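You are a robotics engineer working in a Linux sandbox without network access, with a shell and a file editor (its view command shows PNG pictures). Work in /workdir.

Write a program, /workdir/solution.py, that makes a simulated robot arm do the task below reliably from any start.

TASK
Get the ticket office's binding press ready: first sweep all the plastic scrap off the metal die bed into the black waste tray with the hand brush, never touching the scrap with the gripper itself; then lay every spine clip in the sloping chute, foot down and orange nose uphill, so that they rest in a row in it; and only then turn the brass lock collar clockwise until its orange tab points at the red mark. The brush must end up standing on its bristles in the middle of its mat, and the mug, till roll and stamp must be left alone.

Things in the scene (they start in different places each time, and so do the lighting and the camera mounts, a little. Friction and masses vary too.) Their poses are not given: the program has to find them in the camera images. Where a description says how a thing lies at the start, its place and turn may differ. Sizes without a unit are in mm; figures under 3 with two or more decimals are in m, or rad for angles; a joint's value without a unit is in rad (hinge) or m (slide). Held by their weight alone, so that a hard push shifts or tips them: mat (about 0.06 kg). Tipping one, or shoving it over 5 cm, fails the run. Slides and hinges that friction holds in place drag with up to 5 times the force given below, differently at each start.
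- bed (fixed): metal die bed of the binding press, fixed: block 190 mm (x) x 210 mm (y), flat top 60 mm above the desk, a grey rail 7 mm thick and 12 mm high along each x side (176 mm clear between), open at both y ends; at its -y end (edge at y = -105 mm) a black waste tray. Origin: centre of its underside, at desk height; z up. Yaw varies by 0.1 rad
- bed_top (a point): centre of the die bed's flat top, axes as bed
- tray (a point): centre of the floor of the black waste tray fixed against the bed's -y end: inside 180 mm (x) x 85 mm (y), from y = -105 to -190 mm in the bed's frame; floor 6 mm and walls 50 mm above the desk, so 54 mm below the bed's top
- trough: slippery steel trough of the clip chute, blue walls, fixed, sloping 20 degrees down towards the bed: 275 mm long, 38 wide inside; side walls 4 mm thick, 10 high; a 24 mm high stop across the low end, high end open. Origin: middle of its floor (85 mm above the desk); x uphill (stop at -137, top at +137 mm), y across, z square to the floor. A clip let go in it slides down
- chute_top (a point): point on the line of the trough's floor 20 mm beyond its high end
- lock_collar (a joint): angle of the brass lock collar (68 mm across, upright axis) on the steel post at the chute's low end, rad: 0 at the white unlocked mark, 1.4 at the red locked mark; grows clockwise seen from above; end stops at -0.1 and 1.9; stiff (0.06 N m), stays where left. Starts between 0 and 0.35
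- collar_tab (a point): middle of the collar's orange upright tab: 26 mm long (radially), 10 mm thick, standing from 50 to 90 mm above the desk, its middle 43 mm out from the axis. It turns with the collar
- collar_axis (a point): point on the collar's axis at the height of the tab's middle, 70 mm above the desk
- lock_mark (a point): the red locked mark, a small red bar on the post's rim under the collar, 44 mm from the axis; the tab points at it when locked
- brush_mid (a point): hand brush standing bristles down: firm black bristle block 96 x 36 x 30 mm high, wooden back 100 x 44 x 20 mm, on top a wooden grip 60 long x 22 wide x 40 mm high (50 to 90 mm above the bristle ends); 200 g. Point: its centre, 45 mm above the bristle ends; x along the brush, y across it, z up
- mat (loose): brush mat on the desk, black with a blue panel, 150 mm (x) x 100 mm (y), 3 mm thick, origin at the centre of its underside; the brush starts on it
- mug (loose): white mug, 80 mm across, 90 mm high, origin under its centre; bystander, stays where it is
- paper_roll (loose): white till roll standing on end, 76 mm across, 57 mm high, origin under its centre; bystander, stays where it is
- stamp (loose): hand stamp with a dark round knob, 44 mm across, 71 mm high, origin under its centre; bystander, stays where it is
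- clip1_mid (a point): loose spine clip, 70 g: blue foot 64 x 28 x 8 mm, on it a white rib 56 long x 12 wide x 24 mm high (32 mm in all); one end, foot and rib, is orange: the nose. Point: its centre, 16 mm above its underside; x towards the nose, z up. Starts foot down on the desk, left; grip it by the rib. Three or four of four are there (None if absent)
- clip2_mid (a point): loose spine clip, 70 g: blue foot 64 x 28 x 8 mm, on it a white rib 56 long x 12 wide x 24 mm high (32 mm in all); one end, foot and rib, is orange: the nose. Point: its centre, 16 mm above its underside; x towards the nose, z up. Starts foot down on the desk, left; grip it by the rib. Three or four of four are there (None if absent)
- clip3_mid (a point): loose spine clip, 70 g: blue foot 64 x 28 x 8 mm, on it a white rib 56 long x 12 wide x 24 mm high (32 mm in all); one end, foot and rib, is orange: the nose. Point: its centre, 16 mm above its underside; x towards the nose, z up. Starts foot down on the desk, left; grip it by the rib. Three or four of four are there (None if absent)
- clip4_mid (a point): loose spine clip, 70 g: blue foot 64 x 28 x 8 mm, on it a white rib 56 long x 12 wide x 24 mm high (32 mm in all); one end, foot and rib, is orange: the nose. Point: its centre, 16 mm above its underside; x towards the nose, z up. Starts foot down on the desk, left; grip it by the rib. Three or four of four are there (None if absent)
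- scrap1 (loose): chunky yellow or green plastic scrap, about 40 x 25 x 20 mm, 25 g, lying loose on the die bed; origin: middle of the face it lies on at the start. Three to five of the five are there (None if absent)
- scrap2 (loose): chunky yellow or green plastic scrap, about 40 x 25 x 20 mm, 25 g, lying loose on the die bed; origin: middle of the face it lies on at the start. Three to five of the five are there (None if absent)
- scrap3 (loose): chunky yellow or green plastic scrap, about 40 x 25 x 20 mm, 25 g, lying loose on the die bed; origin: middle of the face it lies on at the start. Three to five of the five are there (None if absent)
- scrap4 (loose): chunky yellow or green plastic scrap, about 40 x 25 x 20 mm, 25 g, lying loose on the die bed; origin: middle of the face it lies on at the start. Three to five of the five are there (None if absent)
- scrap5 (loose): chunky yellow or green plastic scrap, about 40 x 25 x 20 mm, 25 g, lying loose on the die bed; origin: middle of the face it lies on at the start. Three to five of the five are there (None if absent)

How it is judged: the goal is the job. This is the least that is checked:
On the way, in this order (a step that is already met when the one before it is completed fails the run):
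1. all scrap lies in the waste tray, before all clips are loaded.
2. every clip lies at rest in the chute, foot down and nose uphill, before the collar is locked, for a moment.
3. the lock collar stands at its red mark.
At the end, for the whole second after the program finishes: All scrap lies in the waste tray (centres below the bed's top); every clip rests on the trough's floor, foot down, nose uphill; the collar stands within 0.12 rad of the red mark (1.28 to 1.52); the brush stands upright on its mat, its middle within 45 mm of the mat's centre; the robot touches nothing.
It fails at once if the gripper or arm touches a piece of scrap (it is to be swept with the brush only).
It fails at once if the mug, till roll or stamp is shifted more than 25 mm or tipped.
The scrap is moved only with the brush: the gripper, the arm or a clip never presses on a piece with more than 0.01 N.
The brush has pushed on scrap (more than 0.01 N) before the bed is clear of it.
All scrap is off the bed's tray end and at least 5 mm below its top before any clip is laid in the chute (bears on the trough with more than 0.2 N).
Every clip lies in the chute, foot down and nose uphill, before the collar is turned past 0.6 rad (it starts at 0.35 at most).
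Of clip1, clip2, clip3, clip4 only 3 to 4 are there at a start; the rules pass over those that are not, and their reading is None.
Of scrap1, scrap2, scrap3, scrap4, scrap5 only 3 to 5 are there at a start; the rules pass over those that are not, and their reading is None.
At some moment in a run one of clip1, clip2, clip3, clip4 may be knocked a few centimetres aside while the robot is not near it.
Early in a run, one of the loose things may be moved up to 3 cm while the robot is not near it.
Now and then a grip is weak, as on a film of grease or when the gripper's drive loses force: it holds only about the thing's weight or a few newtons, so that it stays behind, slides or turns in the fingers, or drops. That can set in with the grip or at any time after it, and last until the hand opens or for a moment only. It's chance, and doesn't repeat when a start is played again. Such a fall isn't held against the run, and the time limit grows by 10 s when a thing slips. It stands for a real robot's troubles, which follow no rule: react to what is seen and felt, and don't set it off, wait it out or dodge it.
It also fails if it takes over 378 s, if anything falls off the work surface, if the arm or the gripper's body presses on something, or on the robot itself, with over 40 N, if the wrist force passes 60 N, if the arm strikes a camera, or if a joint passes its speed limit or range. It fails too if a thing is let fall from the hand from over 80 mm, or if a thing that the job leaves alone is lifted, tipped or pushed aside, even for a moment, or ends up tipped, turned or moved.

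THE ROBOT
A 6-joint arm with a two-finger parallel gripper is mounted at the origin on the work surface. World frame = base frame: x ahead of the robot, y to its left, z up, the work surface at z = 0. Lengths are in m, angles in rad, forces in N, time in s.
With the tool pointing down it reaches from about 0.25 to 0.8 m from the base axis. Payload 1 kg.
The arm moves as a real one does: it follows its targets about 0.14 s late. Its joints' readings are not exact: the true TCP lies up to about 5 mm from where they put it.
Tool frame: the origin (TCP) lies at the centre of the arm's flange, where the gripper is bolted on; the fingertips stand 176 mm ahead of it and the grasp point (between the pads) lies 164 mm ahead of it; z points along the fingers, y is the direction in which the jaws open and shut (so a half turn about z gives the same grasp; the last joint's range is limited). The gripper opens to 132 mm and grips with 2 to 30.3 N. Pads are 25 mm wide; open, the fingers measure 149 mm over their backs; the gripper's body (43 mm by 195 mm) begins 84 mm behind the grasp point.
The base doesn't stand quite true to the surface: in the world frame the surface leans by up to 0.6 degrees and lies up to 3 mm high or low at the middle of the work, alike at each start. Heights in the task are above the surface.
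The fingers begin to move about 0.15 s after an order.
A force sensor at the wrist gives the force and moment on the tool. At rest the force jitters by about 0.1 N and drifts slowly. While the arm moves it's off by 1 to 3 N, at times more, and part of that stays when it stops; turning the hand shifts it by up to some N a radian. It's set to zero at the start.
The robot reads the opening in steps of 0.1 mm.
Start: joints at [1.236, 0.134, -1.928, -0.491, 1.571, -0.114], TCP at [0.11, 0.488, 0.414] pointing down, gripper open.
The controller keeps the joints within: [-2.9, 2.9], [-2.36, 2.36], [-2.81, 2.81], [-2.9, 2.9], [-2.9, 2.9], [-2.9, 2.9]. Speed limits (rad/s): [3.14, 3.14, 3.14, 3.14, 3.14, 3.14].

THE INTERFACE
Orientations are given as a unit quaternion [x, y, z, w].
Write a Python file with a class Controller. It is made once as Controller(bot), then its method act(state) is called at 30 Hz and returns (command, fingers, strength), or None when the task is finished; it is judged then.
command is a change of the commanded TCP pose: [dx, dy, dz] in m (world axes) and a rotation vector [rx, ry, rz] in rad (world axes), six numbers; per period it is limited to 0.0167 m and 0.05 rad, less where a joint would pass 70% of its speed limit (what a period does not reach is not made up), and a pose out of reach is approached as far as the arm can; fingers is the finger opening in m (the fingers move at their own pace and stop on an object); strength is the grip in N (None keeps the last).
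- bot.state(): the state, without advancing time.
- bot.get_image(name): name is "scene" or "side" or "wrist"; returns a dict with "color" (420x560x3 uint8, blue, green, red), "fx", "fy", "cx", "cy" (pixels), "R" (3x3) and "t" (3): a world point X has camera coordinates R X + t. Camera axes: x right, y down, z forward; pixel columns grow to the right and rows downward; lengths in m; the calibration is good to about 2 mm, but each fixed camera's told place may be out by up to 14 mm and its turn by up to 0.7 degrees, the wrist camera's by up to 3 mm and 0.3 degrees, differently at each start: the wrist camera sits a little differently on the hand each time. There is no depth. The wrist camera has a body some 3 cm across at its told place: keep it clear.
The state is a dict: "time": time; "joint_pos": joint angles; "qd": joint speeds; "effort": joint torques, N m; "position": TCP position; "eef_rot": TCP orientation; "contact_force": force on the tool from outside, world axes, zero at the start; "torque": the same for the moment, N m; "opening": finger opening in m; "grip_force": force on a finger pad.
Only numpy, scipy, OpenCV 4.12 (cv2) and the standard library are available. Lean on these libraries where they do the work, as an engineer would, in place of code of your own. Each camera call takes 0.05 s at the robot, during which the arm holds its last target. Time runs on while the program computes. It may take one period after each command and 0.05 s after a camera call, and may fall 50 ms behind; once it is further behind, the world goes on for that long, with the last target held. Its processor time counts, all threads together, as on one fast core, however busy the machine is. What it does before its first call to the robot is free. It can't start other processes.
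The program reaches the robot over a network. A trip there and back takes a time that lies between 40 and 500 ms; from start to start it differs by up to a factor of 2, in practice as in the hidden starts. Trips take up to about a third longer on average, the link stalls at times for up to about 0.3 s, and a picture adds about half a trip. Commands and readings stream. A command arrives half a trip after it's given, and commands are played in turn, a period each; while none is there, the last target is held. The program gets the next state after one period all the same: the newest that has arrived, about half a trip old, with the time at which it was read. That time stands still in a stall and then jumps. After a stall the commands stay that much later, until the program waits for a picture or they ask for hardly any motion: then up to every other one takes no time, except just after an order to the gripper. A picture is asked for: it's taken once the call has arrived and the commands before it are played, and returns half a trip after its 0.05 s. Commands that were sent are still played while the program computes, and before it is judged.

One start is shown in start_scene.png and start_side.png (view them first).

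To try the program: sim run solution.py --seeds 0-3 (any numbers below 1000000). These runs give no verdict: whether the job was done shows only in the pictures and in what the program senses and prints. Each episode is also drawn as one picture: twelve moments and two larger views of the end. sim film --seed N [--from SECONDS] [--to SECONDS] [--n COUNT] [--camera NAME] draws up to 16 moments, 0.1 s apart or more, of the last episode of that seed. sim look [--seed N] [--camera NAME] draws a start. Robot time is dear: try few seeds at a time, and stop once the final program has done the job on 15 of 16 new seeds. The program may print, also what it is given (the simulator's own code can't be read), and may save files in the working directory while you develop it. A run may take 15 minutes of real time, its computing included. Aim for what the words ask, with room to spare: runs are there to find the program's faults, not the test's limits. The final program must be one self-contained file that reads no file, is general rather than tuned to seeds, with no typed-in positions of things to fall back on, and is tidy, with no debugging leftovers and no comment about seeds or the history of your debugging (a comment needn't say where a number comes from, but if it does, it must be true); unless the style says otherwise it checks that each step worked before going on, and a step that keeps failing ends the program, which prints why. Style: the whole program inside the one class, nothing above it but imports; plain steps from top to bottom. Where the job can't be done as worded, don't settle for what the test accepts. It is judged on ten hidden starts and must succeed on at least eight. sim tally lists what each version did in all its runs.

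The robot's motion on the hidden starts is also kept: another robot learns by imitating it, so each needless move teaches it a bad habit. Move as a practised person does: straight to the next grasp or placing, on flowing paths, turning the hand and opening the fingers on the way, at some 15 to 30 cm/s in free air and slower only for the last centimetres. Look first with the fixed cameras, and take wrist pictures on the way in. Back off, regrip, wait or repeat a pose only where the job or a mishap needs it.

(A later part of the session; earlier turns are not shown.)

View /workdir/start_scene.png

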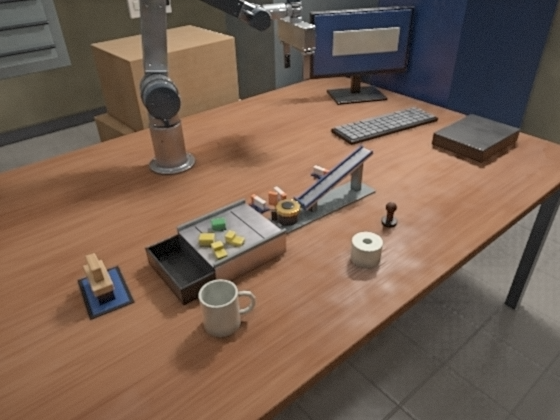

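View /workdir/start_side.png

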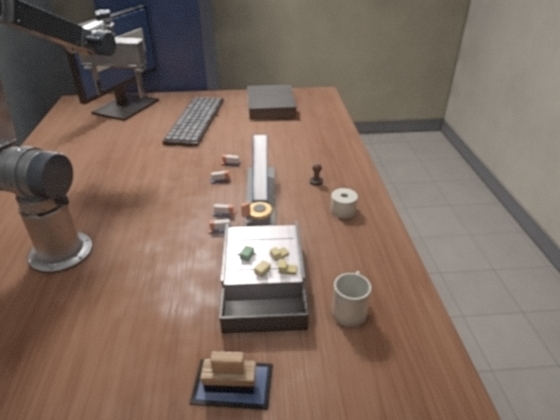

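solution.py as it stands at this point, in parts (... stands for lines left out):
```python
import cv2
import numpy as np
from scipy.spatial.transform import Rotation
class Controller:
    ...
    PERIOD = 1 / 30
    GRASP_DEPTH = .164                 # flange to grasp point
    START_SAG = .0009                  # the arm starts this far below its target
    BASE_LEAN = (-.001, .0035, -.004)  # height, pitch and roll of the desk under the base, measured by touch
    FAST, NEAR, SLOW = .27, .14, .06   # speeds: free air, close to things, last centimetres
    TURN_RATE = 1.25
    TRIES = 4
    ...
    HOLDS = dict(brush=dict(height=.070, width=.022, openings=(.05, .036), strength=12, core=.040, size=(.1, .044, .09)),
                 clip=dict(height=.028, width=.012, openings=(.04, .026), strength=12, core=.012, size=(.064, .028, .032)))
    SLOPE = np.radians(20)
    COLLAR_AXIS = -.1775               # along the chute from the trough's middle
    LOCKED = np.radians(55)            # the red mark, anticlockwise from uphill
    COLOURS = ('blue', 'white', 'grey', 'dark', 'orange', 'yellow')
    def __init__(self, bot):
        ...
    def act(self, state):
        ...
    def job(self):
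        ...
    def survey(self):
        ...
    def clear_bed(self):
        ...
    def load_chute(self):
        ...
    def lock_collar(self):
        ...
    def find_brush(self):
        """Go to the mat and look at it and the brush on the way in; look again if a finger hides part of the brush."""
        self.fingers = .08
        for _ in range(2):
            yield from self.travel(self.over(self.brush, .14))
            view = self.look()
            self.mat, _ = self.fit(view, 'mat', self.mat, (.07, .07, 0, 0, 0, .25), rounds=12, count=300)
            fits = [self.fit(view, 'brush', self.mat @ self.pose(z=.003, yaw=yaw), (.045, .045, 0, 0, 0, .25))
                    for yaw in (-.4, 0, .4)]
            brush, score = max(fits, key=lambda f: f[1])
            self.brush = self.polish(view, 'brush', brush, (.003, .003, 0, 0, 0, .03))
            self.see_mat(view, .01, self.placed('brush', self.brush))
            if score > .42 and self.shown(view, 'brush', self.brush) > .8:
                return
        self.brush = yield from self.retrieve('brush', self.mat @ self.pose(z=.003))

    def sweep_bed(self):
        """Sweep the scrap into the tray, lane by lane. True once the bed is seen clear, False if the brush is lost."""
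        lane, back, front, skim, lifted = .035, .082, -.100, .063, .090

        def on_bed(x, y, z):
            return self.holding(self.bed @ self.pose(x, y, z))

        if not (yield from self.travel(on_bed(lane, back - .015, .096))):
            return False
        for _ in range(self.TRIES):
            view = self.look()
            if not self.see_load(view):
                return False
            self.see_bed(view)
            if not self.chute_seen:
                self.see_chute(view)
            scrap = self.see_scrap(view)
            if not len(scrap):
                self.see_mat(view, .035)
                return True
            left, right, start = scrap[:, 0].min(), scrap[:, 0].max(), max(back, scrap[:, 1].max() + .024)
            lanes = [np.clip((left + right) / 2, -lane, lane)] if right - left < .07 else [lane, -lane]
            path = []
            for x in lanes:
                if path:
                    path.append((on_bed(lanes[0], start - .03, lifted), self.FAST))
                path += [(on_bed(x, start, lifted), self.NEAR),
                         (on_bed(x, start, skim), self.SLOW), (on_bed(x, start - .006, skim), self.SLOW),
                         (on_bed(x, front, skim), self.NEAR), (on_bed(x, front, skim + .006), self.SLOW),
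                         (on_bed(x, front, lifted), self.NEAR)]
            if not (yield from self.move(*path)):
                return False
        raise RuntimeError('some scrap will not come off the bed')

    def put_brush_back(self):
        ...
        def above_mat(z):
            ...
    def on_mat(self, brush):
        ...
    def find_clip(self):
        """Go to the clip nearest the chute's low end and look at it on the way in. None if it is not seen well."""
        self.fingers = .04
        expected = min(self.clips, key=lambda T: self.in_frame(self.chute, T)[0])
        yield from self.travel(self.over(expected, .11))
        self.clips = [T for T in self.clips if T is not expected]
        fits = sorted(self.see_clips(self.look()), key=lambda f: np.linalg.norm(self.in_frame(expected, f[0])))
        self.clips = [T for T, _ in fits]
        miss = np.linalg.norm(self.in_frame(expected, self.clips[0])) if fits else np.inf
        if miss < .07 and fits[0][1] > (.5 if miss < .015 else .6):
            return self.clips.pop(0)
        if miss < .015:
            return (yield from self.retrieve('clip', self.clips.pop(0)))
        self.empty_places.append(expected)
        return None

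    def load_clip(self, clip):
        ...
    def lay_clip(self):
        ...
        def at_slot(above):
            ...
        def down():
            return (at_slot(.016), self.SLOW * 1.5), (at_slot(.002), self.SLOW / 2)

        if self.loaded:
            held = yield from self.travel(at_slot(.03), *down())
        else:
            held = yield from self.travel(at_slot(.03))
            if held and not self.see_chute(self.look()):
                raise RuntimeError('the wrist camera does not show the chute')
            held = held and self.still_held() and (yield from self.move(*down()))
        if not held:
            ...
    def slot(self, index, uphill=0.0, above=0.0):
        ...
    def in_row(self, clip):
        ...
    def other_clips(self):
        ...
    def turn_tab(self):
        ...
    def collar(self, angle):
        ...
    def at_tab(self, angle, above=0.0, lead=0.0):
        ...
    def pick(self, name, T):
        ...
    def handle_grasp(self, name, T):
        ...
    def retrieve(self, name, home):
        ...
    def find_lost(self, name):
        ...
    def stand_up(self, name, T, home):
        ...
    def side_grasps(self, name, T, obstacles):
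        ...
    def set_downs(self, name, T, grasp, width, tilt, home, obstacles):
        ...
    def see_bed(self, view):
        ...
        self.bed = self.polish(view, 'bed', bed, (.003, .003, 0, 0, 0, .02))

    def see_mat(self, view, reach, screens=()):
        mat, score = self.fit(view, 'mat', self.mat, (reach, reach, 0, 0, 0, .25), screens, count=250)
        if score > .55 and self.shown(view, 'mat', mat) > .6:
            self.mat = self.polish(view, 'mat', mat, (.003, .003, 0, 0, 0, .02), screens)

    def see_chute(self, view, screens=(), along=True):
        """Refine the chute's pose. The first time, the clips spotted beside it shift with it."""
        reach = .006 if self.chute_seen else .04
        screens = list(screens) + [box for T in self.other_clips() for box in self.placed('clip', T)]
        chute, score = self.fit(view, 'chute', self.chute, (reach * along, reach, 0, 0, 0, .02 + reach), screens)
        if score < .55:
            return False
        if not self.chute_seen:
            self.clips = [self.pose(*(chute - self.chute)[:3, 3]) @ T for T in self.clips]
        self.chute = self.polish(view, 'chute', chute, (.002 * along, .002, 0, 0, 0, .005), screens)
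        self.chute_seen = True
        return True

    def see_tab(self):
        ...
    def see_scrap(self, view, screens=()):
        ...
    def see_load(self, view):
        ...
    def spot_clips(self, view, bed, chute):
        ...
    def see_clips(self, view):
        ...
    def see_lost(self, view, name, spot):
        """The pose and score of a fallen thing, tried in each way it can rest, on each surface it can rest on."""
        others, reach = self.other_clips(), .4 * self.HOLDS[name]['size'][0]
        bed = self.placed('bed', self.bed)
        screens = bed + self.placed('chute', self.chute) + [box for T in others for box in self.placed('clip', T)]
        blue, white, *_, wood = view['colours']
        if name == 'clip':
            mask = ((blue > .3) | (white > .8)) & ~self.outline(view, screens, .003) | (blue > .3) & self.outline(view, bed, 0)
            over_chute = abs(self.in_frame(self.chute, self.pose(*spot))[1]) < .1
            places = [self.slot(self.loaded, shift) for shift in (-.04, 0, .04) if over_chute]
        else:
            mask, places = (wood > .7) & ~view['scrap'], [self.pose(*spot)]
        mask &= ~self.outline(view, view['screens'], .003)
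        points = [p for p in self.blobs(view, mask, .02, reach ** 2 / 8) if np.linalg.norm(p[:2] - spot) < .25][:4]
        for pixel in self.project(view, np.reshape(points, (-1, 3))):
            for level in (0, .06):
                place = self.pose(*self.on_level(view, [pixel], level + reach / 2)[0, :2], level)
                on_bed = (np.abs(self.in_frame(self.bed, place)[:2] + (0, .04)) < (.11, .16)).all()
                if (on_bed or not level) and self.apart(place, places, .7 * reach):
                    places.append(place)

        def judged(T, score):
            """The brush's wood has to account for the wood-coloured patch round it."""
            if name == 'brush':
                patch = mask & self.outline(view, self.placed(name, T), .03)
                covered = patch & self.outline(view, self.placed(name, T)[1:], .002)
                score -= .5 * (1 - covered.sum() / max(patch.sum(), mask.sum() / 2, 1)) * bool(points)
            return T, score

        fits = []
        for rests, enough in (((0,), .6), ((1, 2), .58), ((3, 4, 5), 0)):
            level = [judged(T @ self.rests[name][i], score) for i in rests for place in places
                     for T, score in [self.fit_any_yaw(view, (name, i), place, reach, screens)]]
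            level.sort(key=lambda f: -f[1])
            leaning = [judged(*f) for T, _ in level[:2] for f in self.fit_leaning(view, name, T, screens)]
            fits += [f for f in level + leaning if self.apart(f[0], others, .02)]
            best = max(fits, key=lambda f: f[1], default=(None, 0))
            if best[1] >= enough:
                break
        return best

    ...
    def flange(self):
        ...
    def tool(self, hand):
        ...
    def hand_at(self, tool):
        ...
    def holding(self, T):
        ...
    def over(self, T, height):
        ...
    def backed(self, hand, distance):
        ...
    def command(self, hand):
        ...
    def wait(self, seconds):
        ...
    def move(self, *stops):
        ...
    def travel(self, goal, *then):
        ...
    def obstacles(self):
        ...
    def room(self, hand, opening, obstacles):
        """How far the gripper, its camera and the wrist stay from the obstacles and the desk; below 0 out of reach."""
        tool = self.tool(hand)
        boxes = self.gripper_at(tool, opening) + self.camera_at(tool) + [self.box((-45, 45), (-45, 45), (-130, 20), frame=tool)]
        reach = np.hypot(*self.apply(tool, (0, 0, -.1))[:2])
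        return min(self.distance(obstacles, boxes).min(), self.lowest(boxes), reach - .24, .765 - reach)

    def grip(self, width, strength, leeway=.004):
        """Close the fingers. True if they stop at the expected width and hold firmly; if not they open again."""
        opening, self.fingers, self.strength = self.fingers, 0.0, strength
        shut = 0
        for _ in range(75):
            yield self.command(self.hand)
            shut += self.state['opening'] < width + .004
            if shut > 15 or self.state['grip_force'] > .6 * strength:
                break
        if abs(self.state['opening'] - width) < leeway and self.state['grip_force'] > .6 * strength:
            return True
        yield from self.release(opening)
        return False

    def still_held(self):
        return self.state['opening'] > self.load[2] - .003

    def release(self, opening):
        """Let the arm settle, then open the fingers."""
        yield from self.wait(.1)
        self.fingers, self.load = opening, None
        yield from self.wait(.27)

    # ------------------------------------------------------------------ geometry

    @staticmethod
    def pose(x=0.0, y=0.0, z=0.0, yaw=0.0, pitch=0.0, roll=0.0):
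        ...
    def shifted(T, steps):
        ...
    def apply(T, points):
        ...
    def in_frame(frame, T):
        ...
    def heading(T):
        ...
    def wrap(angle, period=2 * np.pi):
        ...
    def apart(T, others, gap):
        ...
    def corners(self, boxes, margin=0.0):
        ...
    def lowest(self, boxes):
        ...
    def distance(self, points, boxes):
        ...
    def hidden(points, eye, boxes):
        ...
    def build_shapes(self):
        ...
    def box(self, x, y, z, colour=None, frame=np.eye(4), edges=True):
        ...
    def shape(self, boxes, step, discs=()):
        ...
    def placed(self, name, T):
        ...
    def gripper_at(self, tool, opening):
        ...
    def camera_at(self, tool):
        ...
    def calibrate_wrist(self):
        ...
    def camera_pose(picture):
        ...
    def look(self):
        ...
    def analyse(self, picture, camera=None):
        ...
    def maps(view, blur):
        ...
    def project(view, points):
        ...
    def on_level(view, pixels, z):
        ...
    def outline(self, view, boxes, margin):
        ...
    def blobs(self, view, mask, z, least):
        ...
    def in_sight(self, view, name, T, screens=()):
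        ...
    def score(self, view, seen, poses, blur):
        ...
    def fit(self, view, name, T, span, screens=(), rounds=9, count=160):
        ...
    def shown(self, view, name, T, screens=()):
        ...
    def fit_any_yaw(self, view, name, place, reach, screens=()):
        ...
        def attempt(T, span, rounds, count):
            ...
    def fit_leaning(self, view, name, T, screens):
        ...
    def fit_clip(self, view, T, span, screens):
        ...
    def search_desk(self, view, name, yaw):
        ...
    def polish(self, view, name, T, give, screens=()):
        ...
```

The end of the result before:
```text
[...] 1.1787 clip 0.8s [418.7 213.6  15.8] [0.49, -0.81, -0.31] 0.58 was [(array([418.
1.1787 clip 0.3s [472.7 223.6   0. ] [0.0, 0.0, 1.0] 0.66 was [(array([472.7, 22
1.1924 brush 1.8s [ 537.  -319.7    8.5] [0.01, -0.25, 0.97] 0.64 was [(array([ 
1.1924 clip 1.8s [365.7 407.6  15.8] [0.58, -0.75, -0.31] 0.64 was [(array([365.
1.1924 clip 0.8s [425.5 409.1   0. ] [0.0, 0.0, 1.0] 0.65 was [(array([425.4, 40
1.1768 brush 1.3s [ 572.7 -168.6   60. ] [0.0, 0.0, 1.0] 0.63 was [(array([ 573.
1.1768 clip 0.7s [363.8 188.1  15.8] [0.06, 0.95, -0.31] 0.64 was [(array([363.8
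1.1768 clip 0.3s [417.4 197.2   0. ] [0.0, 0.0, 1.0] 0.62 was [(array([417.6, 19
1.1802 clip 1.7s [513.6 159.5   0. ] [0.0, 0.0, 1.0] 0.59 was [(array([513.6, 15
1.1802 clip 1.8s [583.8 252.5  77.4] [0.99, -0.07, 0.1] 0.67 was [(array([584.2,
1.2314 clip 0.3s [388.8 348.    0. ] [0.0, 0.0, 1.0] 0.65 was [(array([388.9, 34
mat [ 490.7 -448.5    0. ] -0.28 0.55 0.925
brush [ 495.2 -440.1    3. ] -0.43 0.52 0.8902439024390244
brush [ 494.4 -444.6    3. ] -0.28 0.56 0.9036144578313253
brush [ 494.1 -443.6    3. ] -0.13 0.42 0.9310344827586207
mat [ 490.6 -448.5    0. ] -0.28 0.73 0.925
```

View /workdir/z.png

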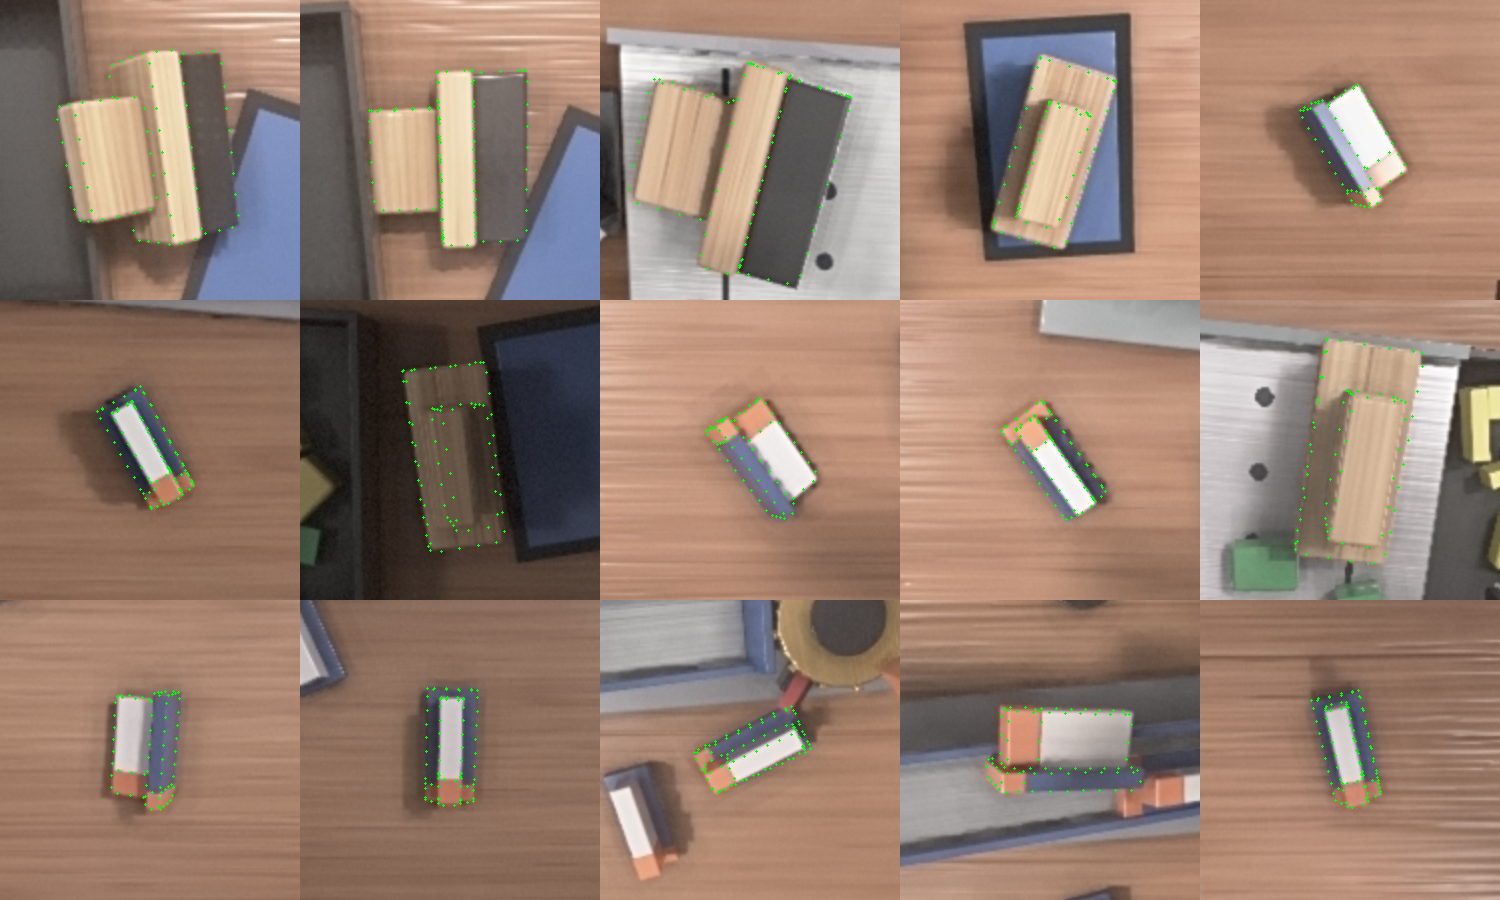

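```bash
cd /workdir; python3 - <<'E'
s=open('solution.py').read()
def rep(a,b):
    global s
    assert a in s,a
    s=s.replace(a,b)
a=s.index("    def grip(self"); b=s.index("    def still_held")
s=s[:a]+'''    def grip(self, width, strength, leeway=.004):
        """Close the fingers. True if they stop at the expected width and hold firmly; a weak grip is taken anew."""
        opening, self.strength = self.fingers, strength
        for _ in range(2):
            self.fingers, shut = 0.0, 0
            for _ in range(75):
                yield self.command(self.hand)
                shut += self.state['opening'] < width + .004
                firm = self.state['grip_force'] > .6 * strength
                if firm or shut > 15:
                    break
            around = abs(self.state['opening'] - width) < leeway
            if around and firm:
                return True
            yield from self.release(opening)
            if not around:
                break
            yield from self.wait(.6)
        return False

'''+s[b:]
rep("yield from self.wait(.27)","yield from self.wait(.2)")
rep("""        fits = sorted(self.see_clips(self.look()), key=lambda f: np.linalg.norm(self.in_frame(expected, f[0])))
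""","""        view = self.look()
        if not self.chute_seen:
            self.see_chute(view)
        fits = sorted(self.see_clips(view), key=lambda f: np.linalg.norm(self.in_frame(expected, f[0])))
""")
rep("""            if held and not self.see_chute(self.look()):
                raise RuntimeError('the wrist camera does not show the chute')
            held = held and self.still_held() and (yield from self.move(*down()))
""","""            if held:
                view = self.look()
                if not (self.see_chute(view) or self.see_chute(view, afresh=True)):
                    raise RuntimeError('the wrist camera does not show the chute')
            held = held and self.still_held() and (yield from self.move((at_slot(.025), self.NEAR), *down()))
""")
rep("def see_chute(self, view, screens=(), along=True):","def see_chute(self, view, screens=(), along=True, afresh=False):")
rep("reach = .006 if self.chute_seen else .04","reach = .006 if self.chute_seen and not afresh else .04")
rep("""                if (on_bed or not level) and self.apart(place, places, .7 * reach):
""","""                place[2, 3] += .003 * (np.abs(self.in_frame(self.mat, place)[:2]) < (.075, .05)).all()
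                if (on_bed or not level) and self.apart(place, places, .7 * reach):
""")
rep("mask, places = (wood > .7) & ~view['scrap'], [self.pose(*spot)]","mask, places = (wood > .7) & ~view['scrap'], []")
rep("""        for pixel in self.project(view, np.reshape(points, (-1, 3))):""","""        for pixel in self.project(view, np.array(points + [(*spot, .02)] * (name == 'brush')).reshape(-1, 3)):""")
open('solution.py','w').write(s)
E
awk 'length>120{print FILENAME": "FNR": "length}' solution.py; sed -n 1,560p solution.py
```

```text
solution.py: 24: 121
solution.py: 25: 123
solution.py: 76: 127
solution.py: 250: 127
solution.py: 269: 121
solution.py: 299: 121
solution.py: 368: 121
solution.py: 381: 134
solution.py: 465: 121
solution.py: 485: 127
solution.py: 559: 124
solution.py: 603: 122
solution.py: 608: 128
solution.py: 769: 122
solution.py: 929: 126
import cv2
import numpy as np
from scipy.spatial.transform import Rotation


class Controller:
    """Sweeps the die bed, loads the clip chute and locks the collar.

    Things are found by fitting box models to the pictures: roughly with the fixed cameras, exactly with the wrist
    camera. Poses are 4x4 matrices in the desk's frame. A hand pose is (x, y, z, yaw, pitch) of the grasp point.
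    The steps are generators that yield one command per period.
    """

    PERIOD = 1 / 30
    GRASP_DEPTH = .164                 # flange to grasp point
    START_SAG = .0009                  # the arm starts this far below its target
    BASE_LEAN = (-.001, .0035, -.004)  # height, pitch and roll of the desk under the base, measured by touch
    FAST, NEAR, SLOW = .27, .14, .06   # speeds: free air, close to things, last centimetres
    TURN_RATE = 1.25
    TRIES = 4

    # For each thing that is carried: height of the grasp point on its handle, the handle's width, the finger
    # openings to come in with, the grip, and the point to hold and its overall size when it has fallen over.
    HOLDS = dict(brush=dict(height=.070, width=.022, openings=(.05, .036), strength=12, core=.040, size=(.1, .044, .09)),
                 clip=dict(height=.028, width=.012, openings=(.04, .026), strength=12, core=.012, size=(.064, .028, .032)))
    SLOPE = np.radians(20)
    COLLAR_AXIS = -.1775               # along the chute from the trough's middle
    LOCKED = np.radians(55)            # the red mark, anticlockwise from uphill
    COLOURS = ('blue', 'white', 'grey', 'dark', 'orange', 'yellow')

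    def __init__(self, bot):
        cv2.setNumThreads(1)
        self.random = np.random.default_rng(0)
        self.build_shapes()
        height, pitch, roll = self.BASE_LEAN
        self.desk = self.pose(z=height, pitch=pitch, roll=roll)
        self.bot = bot
        self.state = bot.state()
        self.target = self.pose(z=self.START_SAG) @ self.flange()
        self.hand = self.hand_at(np.linalg.inv(self.desk) @ self.target)
        self.fingers, self.strength = self.state['opening'], 15
        self.load = None               # what the hand holds: shape name, pose in the tool frame, width
        self.clips, self.loaded = [], 0  # poses of the loose clips, and how many lie in the row
        self.empty_places = []         # where a clip was looked for in vain
        self.scrap, self.tab, self.chute_seen = np.zeros((0, 3)), self.LOCKED + 1.25, False
        self.steps = self.job()

    def act(self, state):
        self.state = state
        try:
            return next(self.steps, None)
        except RuntimeError as reason:
            print('Stopped:', reason)
            return None

    # ------------------------------------------------------------------ the job

    def job(self):
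        self.survey()
        yield from self.clear_bed()
        yield from self.load_chute()
        yield from self.lock_collar()
        print(f'Done: bed swept, {self.loaded} clips loaded, collar locked.')

    def survey(self):
        """Find everything roughly with the fixed cameras, and find how the wrist camera sits on the hand."""
        views = [self.analyse(self.bot.get_image(name)) for name in ('side', 'scene')]
        self.calibrate_wrist()
        found = {}
        for name, yaw in (('bed', 0), ('chute', np.pi / 2), ('mat', 0)):
            found[name] = [self.search_desk(view, name, yaw) for view in views]
            if max(score for _, score in found[name]) < .38:
                raise RuntimeError(f'the fixed cameras do not show the {name}')
        self.bed, self.chute, self.mat = (max(fits, key=lambda f: f[1])[0] for fits in found.values())
        self.brush = self.mat @ self.pose(z=.003)
        self.scrap = self.apply(self.bed, [(x, y, .082) for x in np.linspace(-.08, .08, 5) for y in np.linspace(-.07, .07, 5)])
        for view, (bed, _), (chute, _) in zip(views, found['bed'], found['chute']):
            self.spot_clips(view, bed, chute)
        self.side_poses = found['bed'][0][0], found['chute'][0][0]

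    def clear_bed(self):
        """Fetch the brush, sweep until the bed is seen to be clear, and stand the brush back on its mat."""
        yield from self.find_brush()
        clear = False
        for _ in range(self.TRIES):
            if (yield from self.pick('brush', self.brush)):
                clear = clear or (yield from self.sweep_bed())
                if clear and (yield from self.put_brush_back()):
                    return
            self.brush = yield from self.retrieve('brush', self.mat @ self.pose(z=.003))
            if clear and self.on_mat(self.brush):
                return
        raise RuntimeError('the brush keeps slipping from the hand')

    def load_chute(self):
        """Lay the clips in the trough one after another, from the low end up."""
        for _ in range(4 + 2 * self.TRIES):
            if self.loaded < 4 and not self.clips:
                self.spot_clips(self.analyse(self.bot.get_image('side')), *self.side_poses)
            if self.loaded == 4 or self.loaded == 3 and not self.clips:
                return
            if not self.clips:
                break
            clip = yield from self.find_clip()
            if clip is not None:
                yield from self.load_clip(clip)
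        raise RuntimeError(f'no further clip can be made out after {self.loaded}')

    def lock_collar(self):
        """Fork the collar's tab with the fingers and carry it round until it is seen at the red mark."""
        self.fingers, self.strength = .03, 20
        yield from self.travel(self.at_tab(self.tab, .04))
        self.see_tab()
        for _ in range(self.TRIES):
            self.fingers = .018
            yield from self.move((self.at_tab(self.tab, .02), self.NEAR), (self.at_tab(self.tab), self.SLOW))
            yield from self.turn_tab()
            yield from self.release(.024)
            yield from self.move((self.backed(self.hand, .04), self.NEAR))
            self.see_tab()
            if abs(self.tab - self.LOCKED) < .075:
                return
        raise RuntimeError('the collar will not stay at its red mark')

    # ------------------------------------------------------------------ brush

    def find_brush(self):
        """Go to the mat and look at it and the brush on the way in; look again if a finger hides part of the brush."""
        self.fingers = .08
        for _ in range(2):
            yield from self.travel(self.over(self.brush, .14))
            view = self.look()
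            self.mat, _ = self.fit(view, 'mat', self.mat, (.07, .07, 0, 0, 0, .25), rounds=12, count=300)
            fits = [self.fit(view, 'brush', self.mat @ self.pose(z=.003, yaw=yaw), (.045, .045, 0, 0, 0, .25))
                    for yaw in (-.4, 0, .4)]
            brush, score = max(fits, key=lambda f: f[1])
            self.brush = self.polish(view, 'brush', brush, (.003, .003, 0, 0, 0, .03))
            self.see_mat(view, .01, self.placed('brush', self.brush))
            if score > .42 and self.shown(view, 'brush', self.brush) > .8:
                return
        self.brush = yield from self.retrieve('brush', self.mat @ self.pose(z=.003))

    def sweep_bed(self):
        """Sweep the scrap into the tray, lane by lane. True once the bed is seen clear, False if the brush is lost."""
        lane, back, front, skim, lifted = .035, .082, -.100, .063, .090

        def on_bed(x, y, z):
            return self.holding(self.bed @ self.pose(x, y, z))

        if not (yield from self.travel(on_bed(lane, back - .015, .096))):
            return False
        for _ in range(self.TRIES):
            view = self.look()
            if not self.see_load(view):
                return False
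            self.see_bed(view)
            if not self.chute_seen:
                self.see_chute(view)
            scrap = self.see_scrap(view)
            if not len(scrap):
                self.see_mat(view, .035)
                return True
            left, right, start = scrap[:, 0].min(), scrap[:, 0].max(), max(back, scrap[:, 1].max() + .024)
            lanes = [np.clip((left + right) / 2, -lane, lane)] if right - left < .07 else [lane, -lane]
            path = []
            for x in lanes:
                if path:
                    path.append((on_bed(lanes[0], start - .03, lifted), self.FAST))
                path += [(on_bed(x, start, lifted), self.NEAR),
                         (on_bed(x, start, skim), self.SLOW), (on_bed(x, start - .006, skim), self.SLOW),
                         (on_bed(x, front, skim), self.NEAR), (on_bed(x, front, skim + .006), self.SLOW),
                         (on_bed(x, front, lifted), self.NEAR)]
            if not (yield from self.move(*path)):
                return False
        raise RuntimeError('some scrap will not come off the bed')

    def put_brush_back(self):
        """Stand the brush in the middle of its mat. True if it is then seen standing there."""
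        def above_mat(z):
            return self.holding(self.mat @ self.pose(z=.003 + z))

        if not (yield from self.travel(above_mat(.026), (above_mat(0), self.SLOW))):
            return False
        yield from self.release(.05)
        self.brush = self.mat @ self.pose(z=.003)
        yield from self.move((self.backed(self.hand, .055), self.FAST))
        view = self.look()
        self.brush, score = self.fit(view, 'brush', self.brush, (.015, .015, 0, 0, 0, .2))
        self.see_mat(view, .035, self.placed('brush', self.brush))
        return score > .4 and self.on_mat(self.brush)

    def on_mat(self, brush):
        return brush[2, 2] > .99 and np.linalg.norm(self.in_frame(self.mat, brush)) < .02

    # ------------------------------------------------------------------ clips

    def find_clip(self):
        """Go to the clip nearest the chute's low end and look at it on the way in. None if it is not seen well."""
        self.fingers = .04
        expected = min(self.clips, key=lambda T: self.in_frame(self.chute, T)[0])
        yield from self.travel(self.over(expected, .11))
        self.clips = [T for T in self.clips if T is not expected]
        view = self.look()
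        if not self.chute_seen:
            self.see_chute(view)
        fits = sorted(self.see_clips(view), key=lambda f: np.linalg.norm(self.in_frame(expected, f[0])))
        self.clips = [T for T, _ in fits]
        miss = np.linalg.norm(self.in_frame(expected, self.clips[0])) if fits else np.inf
        if miss < .07 and fits[0][1] > (.5 if miss < .015 else .6):
            return self.clips.pop(0)
        if miss < .015:
            return (yield from self.retrieve('clip', self.clips.pop(0)))
        self.empty_places.append(expected)
        return None

    def load_clip(self, clip):
        """Bring one clip into the row, fetching it again if it slips."""
        home = clip
        for _ in range(self.TRIES):
            if not ((yield from self.pick('clip', clip)) and (yield from self.lay_clip())):
                clip = yield from self.retrieve('clip', home)
                if not self.in_row(clip):
                    continue
            self.loaded += 1
            return
        raise RuntimeError('a clip will not stay in the chute')

    def lay_clip(self):
        """Lay the held clip just uphill of the row. True if it is then seen resting in the row."""
        def at_slot(above):
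            return self.holding(self.slot(self.loaded, .012, above))

        def down():
            return (at_slot(.016), self.SLOW * 1.5), (at_slot(.002), self.SLOW / 2)

        if self.loaded:
            held = yield from self.travel(at_slot(.03), *down())
        else:
            held = yield from self.travel(at_slot(.03))
            if held:
                view = self.look()
                if not (self.see_chute(view) or self.see_chute(view, afresh=True)):
                    raise RuntimeError('the wrist camera does not show the chute')
            held = held and self.still_held() and (yield from self.move((at_slot(.025), self.NEAR), *down()))
        if not held:
            return False
        yield from self.release(.022)
        yield from self.move((self.backed(self.hand, .05), self.NEAR))
        view = self.look()
        clip, score = self.fit_clip(view, self.slot(self.loaded), (.015, .006, 0, 0, 0, .15), self.placed('chute', self.chute))
        self.see_chute(view, self.placed('clip', clip), along=False)
        return score > .55 and self.in_row(clip)

    def slot(self, index, uphill=0.0, above=0.0):
        """The pose of a clip in the row, counted from the stop."""
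        return self.chute @ self.trough @ self.pose(-.105 + .064 * index + uphill, 0, above)

    def in_row(self, clip):
        """Whether a clip lies foot down and nose uphill in the next place of the row."""
        T = np.linalg.inv(self.slot(self.loaded)) @ clip
        return min(T[0, 0], T[2, 2]) > .97 and (np.abs(T[:3, 3]) < (.014, .008, .006)).all()

    def other_clips(self):
        return self.clips + [self.slot(i) for i in range(self.loaded)]

    # ------------------------------------------------------------------ collar

    def turn_tab(self):
        """Carry the tab to the mark. The hand runs ahead by the fork's play and by what the arm gives under the drag."""
        turn, drag = self.LOCKED - self.tab, 0.0
        for time in np.linspace(0, 1, round(18 + 24 * abs(turn))):
            share = (1 - np.cos(np.pi * time)) / 2
            drag += .15 * (min(self.state['grip_force'], 4) - drag)
            lead = np.sign(turn) * min(1, 2 * share) * (.004 + .0018 * drag)
            yield self.command(self.at_tab(self.tab + share * turn, lead=lead))

    def collar(self, angle):
        return self.chute @ self.pose(self.COLLAR_AXIS, yaw=angle)

    def at_tab(self, angle, above=0.0, lead=0.0):
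        """The hand pose that has the tab between the fingertips when the tab points in some direction."""
        T = self.collar(angle) @ self.pose(.045, lead, .086 + above, np.pi)
        return np.r_[T[:3, 3], self.heading(T), 0]

    # ------------------------------------------------------------------ picking up, and mishaps

    def pick(self, name, T):
        """Grip an upright thing by its handle. True if it is in the hand."""
        hold = self.HOLDS[name]
        _, grasp, self.fingers, grip = self.handle_grasp(name, T)
        self.brush = None if name == 'brush' else self.brush
        yield from self.travel(self.backed(grasp, .045), (self.backed(grasp, .014), self.NEAR), (grasp, self.SLOW))
        if not (yield from self.grip(hold['width'], hold['strength'])):
            return False
        self.load = (name, grip, hold['width'])
< truncated lines 311-325 >
...turn best
        return best

    def retrieve(self, name, home):
        """Find a thing that left the hand. If it cannot be gripped as it lies, stand it at home. Returns its pose."""
        print(f'The {name} is not where it should be: looking for it.')
        for _ in range(self.TRIES):
            T = yield from self.find_lost(name)
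            if name == 'clip' and self.in_row(T) or T[2, 2] > .85 and self.handle_grasp(name, T)[0] > 0:
                return T
            yield from self.stand_up(name, T, home)
        raise RuntimeError(f'the {name} cannot be stood up again')

    def find_lost(self, name):
        """Look down round the place where the hand was, from up to four sides. Returns the thing's pose."""
        spot = self.hand_at(np.linalg.inv(self.desk) @ self.flange())[:2]
        self.load, self.brush = None, None if name == 'brush' else self.brush
        height = .2 if name == 'clip' else .23
        yield from self.move((self.backed(self.hand, .04), self.NEAR))
        self.fingers = .1
        for offset in ((-.03, 0), (.06, 0), (-.03, -.09), (-.03, .09)):
            yield from self.travel(np.r_[spot + offset, height, 0, 0])
            yield from self.wait(.3)
            view = self.look()
            T, score = self.see_lost(view, name, spot)
            if score > (.53 if name == 'clip' else .38):
                if name == 'brush':
                    self.see_scrap(view, self.placed(name, T))
                return T
        raise RuntimeError(f'the {name} is nowhere to be seen')

    def stand_up(self, name, T, home):
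        """Grip a fallen thing across two faces with the hand tilted, tilt the other way, and set it down near home."""
        obstacles = self.obstacles()
        plans = [(cost, grasp, down, width) for grasp, width, tilt in self.side_grasps(name, T, obstacles)
                 for cost, down in self.set_downs(name, T, grasp, width, tilt, home, obstacles)]
        if not plans:
            raise RuntimeError(f'the {name} has fallen where the fingers cannot get at it')
        _, grasp, down, width = min(plans, key=lambda plan: plan[0])
        self.fingers = width + .016
        yield from self.travel(self.backed(grasp, .07), (self.backed(grasp, .03), self.NEAR), (grasp, self.SLOW))
        if (yield from self.grip(width, self.HOLDS[name]['strength'], leeway=.014)):
            self.load = (name, np.linalg.inv(self.tool(grasp)) @ T, width - .01)
            if (yield from self.travel(down + (0, 0, .03, 0, 0), (down, self.SLOW))):
                yield from self.release(width + .02)
                yield from self.wait(.3)

    def side_grasps(self, name, T, obstacles):
        """Free grasps with the jaws along a level axis of a thing: hand, width, and its tilt about that axis."""
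        hold = self.HOLDS[name]
        for axis in np.flatnonzero(np.abs(T[2, :3]) < .5):
            width = hold['size'][axis]
            centre = self.apply(T, (0, 0, width / 2 if axis == 2 else hold['core']))
            yaw = self.wrap(np.arctan2(T[1, axis], T[0, axis]) + np.pi / 2, np.pi)
            up = self.pose(yaw=yaw)[:3, :3].T @ T[:3, 2]
            for pitch in np.linspace(-.9, .9, 13):
                for rise in np.arange(0, .02, .003):
                    grasp = np.r_[centre + (0, 0, rise), yaw, pitch]
                    if min(self.room(hand, width + .016, obstacles) for hand in (grasp, self.backed(grasp, .03))) > .002:
                        yield grasp, width, np.arctan2(up[0], up[2]) if axis < 2 else pitch
                        break

    def set_downs(self, name, T, grasp, width, tilt, home, obstacles):
        """The nearest free hand pose that sets a grasped thing down, with a cost for how far it is from upright."""
        grip = np.linalg.inv(self.tool(grasp)) @ T
        for shift in np.array([0, 1.4, 2.4]) * self.HOLDS[name]['size'][0]:
            for yaw in (grasp[3], 0, np.pi / 2, -np.pi / 2):
                down = np.r_[home[:3, 3] - (shift, 0, 0), yaw, np.clip(grasp[4] - tilt, -.75, .75)]
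                boxes = self.gripper_at(self.tool(down), width + .02) + self.placed(name, self.tool(down) @ grip)
                down[2] += home[2, 3] + .003 - self.lowest(boxes)
                thing = self.tool(down) @ grip
                if self.room(down, width + .02, obstacles) > .002 and self.distance(obstacles, self.placed(name, thing)).min() > .015:
                    yield max(np.arccos(thing[2, 2].clip(-1, 1)), .1) + .1 * max(abs(grasp[4]), abs(down[4])), down
                    return

    # ------------------------------------------------------------------ seeing the things

    def see_bed(self, view):
        bed, score = self.fit(view, 'bed', self.bed, (.035, .035, 0, 0, 0, .07), count=250)
        if score < .45:
            raise RuntimeError('the wrist camera does not show the bed')
        self.bed = self.polish(view, 'bed', bed, (.003, .003, 0, 0, 0, .02))

    def see_mat(self, view, reach, screens=()):
        mat, score = self.fit(view, 'mat', self.mat, (reach, reach, 0, 0, 0, .25), screens, count=250)
        if score > .55 and self.shown(view, 'mat', mat) > .6:
            self.mat = self.polish(view, 'mat', mat, (.003, .003, 0, 0, 0, .02), screens)

    def see_chute(self, view, screens=(), along=True, afresh=False):
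        """Refine the chute's pose. The first time, the clips spotted beside it shift with it."""
        reach = .006 if self.chute_seen and not afresh else .04
        screens = list(screens) + [box for T in self.other_clips() for box in self.placed('clip', T)]
        chute, score = self.fit(view, 'chute', self.chute, (reach * along, reach, 0, 0, 0, .02 + reach), screens)
        if score < .55:
            return False
        if not self.chute_seen:
            self.clips = [self.pose(*(chute - self.chute)[:3, 3]) @ T for T in self.clips]
        self.chute = self.polish(view, 'chute', chute, (.002 * along, .002, 0, 0, 0, .005), screens)
        self.chute_seen = True
        return True

    def see_tab(self):
        view = self.look()
        self.see_chute(view)
        tab, score = self.fit(view, 'tab', self.collar(self.LOCKED + .5), (0, 0, 0, 0, 0, 1.05))
        if score < .45:
            raise RuntimeError("the wrist camera does not show the collar's tab")
        self.tab = self.wrap(self.heading(tab) - self.heading(self.chute))

    def see_scrap(self, view, screens=()):
        """Note all the scrap in sight as obstacles. Returns points of what lies on the bed, in the bed's frame."""
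        mask = cv2.morphologyEx(view['scrap'].astype(np.uint8), cv2.MORPH_OPEN, np.ones((4, 4), np.uint8)) > 0
        mask &= ~self.outline(view, view['screens'] + list(screens), .003)
        pixels = np.argwhere(mask)[::10, ::-1]
        points = self.apply(np.linalg.inv(self.bed), self.on_level(view, pixels, .07))
        on_top = (np.abs(points[:, 0]) < .098) & (np.abs(points[:, 1]) < .103)
        self.scrap = np.vstack([self.on_level(view, pixels[on_top], .082), self.on_level(view, pixels[~on_top], .04)])
        mask &= ~self.outline(view, self.placed('bed', self.bed) + self.placed('chute', self.chute), .025)
        if any(np.linalg.norm(point - self.bed[:3, 3]) < .3 for point in self.blobs(view, mask, .015, 6e-4)):
            raise RuntimeError('a piece of scrap has fallen beside the tray')
        return points[on_top] if on_top.sum() > 4 else points[:0]

    def see_load(self, view):
        """Allow for it if the load has clearly slid down in the fingers. False if it is gone."""
        name, grip, width = self.load
        if not self.still_held():
            return False
        gripper, expected = self.gripper_at(view['tool'], self.state['opening']), view['tool'] @ grip
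        bare = dict(view, screens=gripper)
        _, score = self.fit(bare, name, expected, (.004, .001, .004, 0, 0, 0))
        T, lower = self.fit(bare, name, expected @ self.pose(z=-.018), (.012, .001, .012, 0, 0, 0))
        if lower > score + .05:
            self.load = (name, np.linalg.inv(view['tool']) @ T, width)
            view['screens'] = gripper + self.placed(name, T)
        return True

    def spot_clips(self, view, bed, chute):
        """Note the clips that a fixed camera shows beside the chute; it sees bed and chute at the given poses."""
        view['screens'] = self.placed('bed', bed) + self.placed('chute', chute)
        view['screens'] += self.placed('tab', chute @ self.pose(self.COLLAR_AXIS, yaw=self.tab))
        view['screens'] += [self.box((-137, 137), (-14, 14), (0, 32), frame=chute @ self.trough)] * (self.loaded > 0)
        mask = (view['tint'] < .6) & ~self.outline(view, view['screens'], .004)
        for point in self.blobs(view, mask, .02, 1.5e-4):
            x, y, _ = self.apply(np.linalg.inv(chute), point)
            if abs(x) < .3 and .04 < y < .33:
                clip, score = self.fit_any_yaw(view, 'clip', self.pose(*point[:2]), .02)
                clip = self.pose(*(self.chute - chute)[:3, 3]) @ clip
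                if score > .33 and self.apart(clip, self.clips, .04) and self.apart(clip, self.empty_places, .015):
                    self.clips.append(clip)

    def see_clips(self, view):
        """Poses and scores of the loose clips in a wrist picture; listed ones that are out of its sight score 0."""
        fixed = self.placed('bed', self.bed) + self.placed('chute', self.chute)
        row = [box for i in range(self.loaded) for box in self.placed('clip', self.slot(i))]
        unseen = [T for T in self.clips if self.shown(view, 'clip', T, fixed) < .8]
        fits = [self.fit_clip(view, T, (.008, .008, 0, 0, 0, .2), fixed) for T in self.clips if self.apart(T, unseen, 0)]
        fits = [f for f in fits if f[1] > .62]
        mask = (view['colours'][0] > .3) & ~self.outline(view, view['screens'] + fixed + row, .004)
        for point in self.blobs(view, mask, .006, 6e-5):
            place = self.pose(*point[:2])
            if np.linalg.norm(self.in_frame(self.chute, place)) < .38 and self.apart(place, [T for T, _ in fits], .03):
                fits.append(self.fit_any_yaw(view, 'clip', place, .025, fixed))
        clips = []
        for T, score in sorted(fits, key=lambda f: -f[1]):
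            if score > .36 and self.apart(T, [U for U, _ in clips], .028):
                clips.append((self.polish(view, 'clip', T, (.002, .002, 0, 0, 0, .03), fixed), score))
        return clips + [(T, 0) for T in unseen if self.apart(T, [U for U, _ in clips], .035)]

    def see_lost(self, view, name, spot):
        """The pose and score of a fallen thing, tried in each way it can rest, on each surface it can rest on."""
        others, reach = self.other_clips(), .4 * self.HOLDS[name]['size'][0]
        bed = self.placed('bed', self.bed)
        screens = bed + self.placed('chute', self.chute) + [box for T in others for box in self.placed('clip', T)]
        blue, white, *_, wood = view['colours']
        if name == 'clip':
            mask = ((blue > .3) | (white > .8)) & ~self.outline(view, screens, .003) | (blue > .3) & self.outline(view, bed, 0)
            over_chute = abs(self.in_frame(self.chute, self.pose(*spot))[1]) < .1
            places = [self.slot(self.loaded, shift) for shift in (-.04, 0, .04) if over_chute]
        else:
            mask, places = (wood > .7) & ~view['scrap'], []
        mask &= ~self.outline(view, view['screens'], .003)
        points = [p for p in self.blobs(view, mask, .02, reach ** 2 / 8) if np.linalg.norm(p[:2] - spot) < .25][:4]
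        for pixel in self.project(view, np.array(points + [(*spot, .02)] * (name == 'brush')).reshape(-1, 3)):
            for level in (0, .06):
                place = self.pose(*self.on_level(view, [pixel], level + reach / 2)[0, :2], level)
                on_bed = (np.abs(self.in_frame(self.bed, place)[:2] + (0, .04)) < (.11, .16)).all()
                place[2, 3] += .003 * (np.abs(self.in_frame(self.mat, place)[:2]) < (.075, .05)).all()
                if (on_bed or not level) and self.apart(place, places, .7 * reach):
                    places.append(place)

        def judged(T, score):
            """The brush's wood has to account for the wood-coloured patch round it."""
            if name == 'brush':
                patch = mask & self.outline(view, self.placed(name, T), .03)
                covered = patch & self.outline(view, self.placed(name, T)[1:], .002)
                score -= .5 * (1 - covered.sum() / max(patch.sum(), mask.sum() / 2, 1)) * bool(points)
            return T, score

        fits = []
        for rests, enough in (((0,), .6), ((1, 2), .58), ((3, 4, 5), 0)):
            level = [judged(T @ self.rests[name][i], score) for i in rests for place in places
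                     for T, score in [self.fit_any_yaw(view, (name, i), place, reach, screens)]]
            level.sort(key=lambda f: -f[1])
            leaning = [judged(*f) for T, _ in level[:2] for f in self.fit_leaning(view, name, T, screens)]
            fits += [f for f in level + leaning if self.apart(f[0], others, .02)]
            best = max(fits, key=lambda f: f[1], default=(None, 0))
            if best[1] >= enough:
                break
        return best

    # ------------------------------------------------------------------ moving

    def flange(self):
        """The flange's pose in the world as the joints give it."""
        T = self.pose(*self.state['position'])
        T[:3, :3] = Rotation.from_quat(self.state['eef_rot']).as_matrix()
        return T

    def tool(self, hand):
        """The flange's pose for a hand pose."""
        return self.pose(*hand, np.pi) @ self.pose(z=-self.GRASP_DEPTH)

    def hand_at(self, tool):
        return np.r_[self.apply(tool, (0, 0, self.GRASP_DEPTH)), self.heading(tool), -np.arcsin(tool[2, 0])]

    def holding(self, T):
        """The hand pose that puts the load at T."""
        return self.hand_at(T @ np.linalg.inv(self.load[1]))

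    def over(self, T, height):
        """The hand pose above a thing, in line with it, with the camera on the side away from the base."""
        return np.r_[T[:2, 3], T[2, 3] + height, self.wrap(self.heading(T), np.pi), 0]

    def backed(self, hand, distance):
        """A hand pose drawn back along the fingers."""
        return hand - np.r_[self.tool(hand)[:3, 2] * distance, 0, 0]

    def command(self, hand):
        target = self.desk @ self.tool(hand)
        turn = Rotation.from_matrix(target[:3, :3] @ self.target[:3, :3].T).as_rotvec()
        change = np.r_[target[:3, 3] - self.target[:3, 3], turn]
        self.hand, self.target = hand, target
        return change, self.fingers, self.strength

    def wait(self, seconds):
        for _ in range(round(seconds / self.PERIOD)):
            yield self.command(self.hand)

    def move(self, *stops):
        """Flow through some (hand pose, speed) stops with rounded corners. Brakes and returns False if the load is lost."""
        points = np.array([self.hand] + [hand for hand, _ in stops])
```

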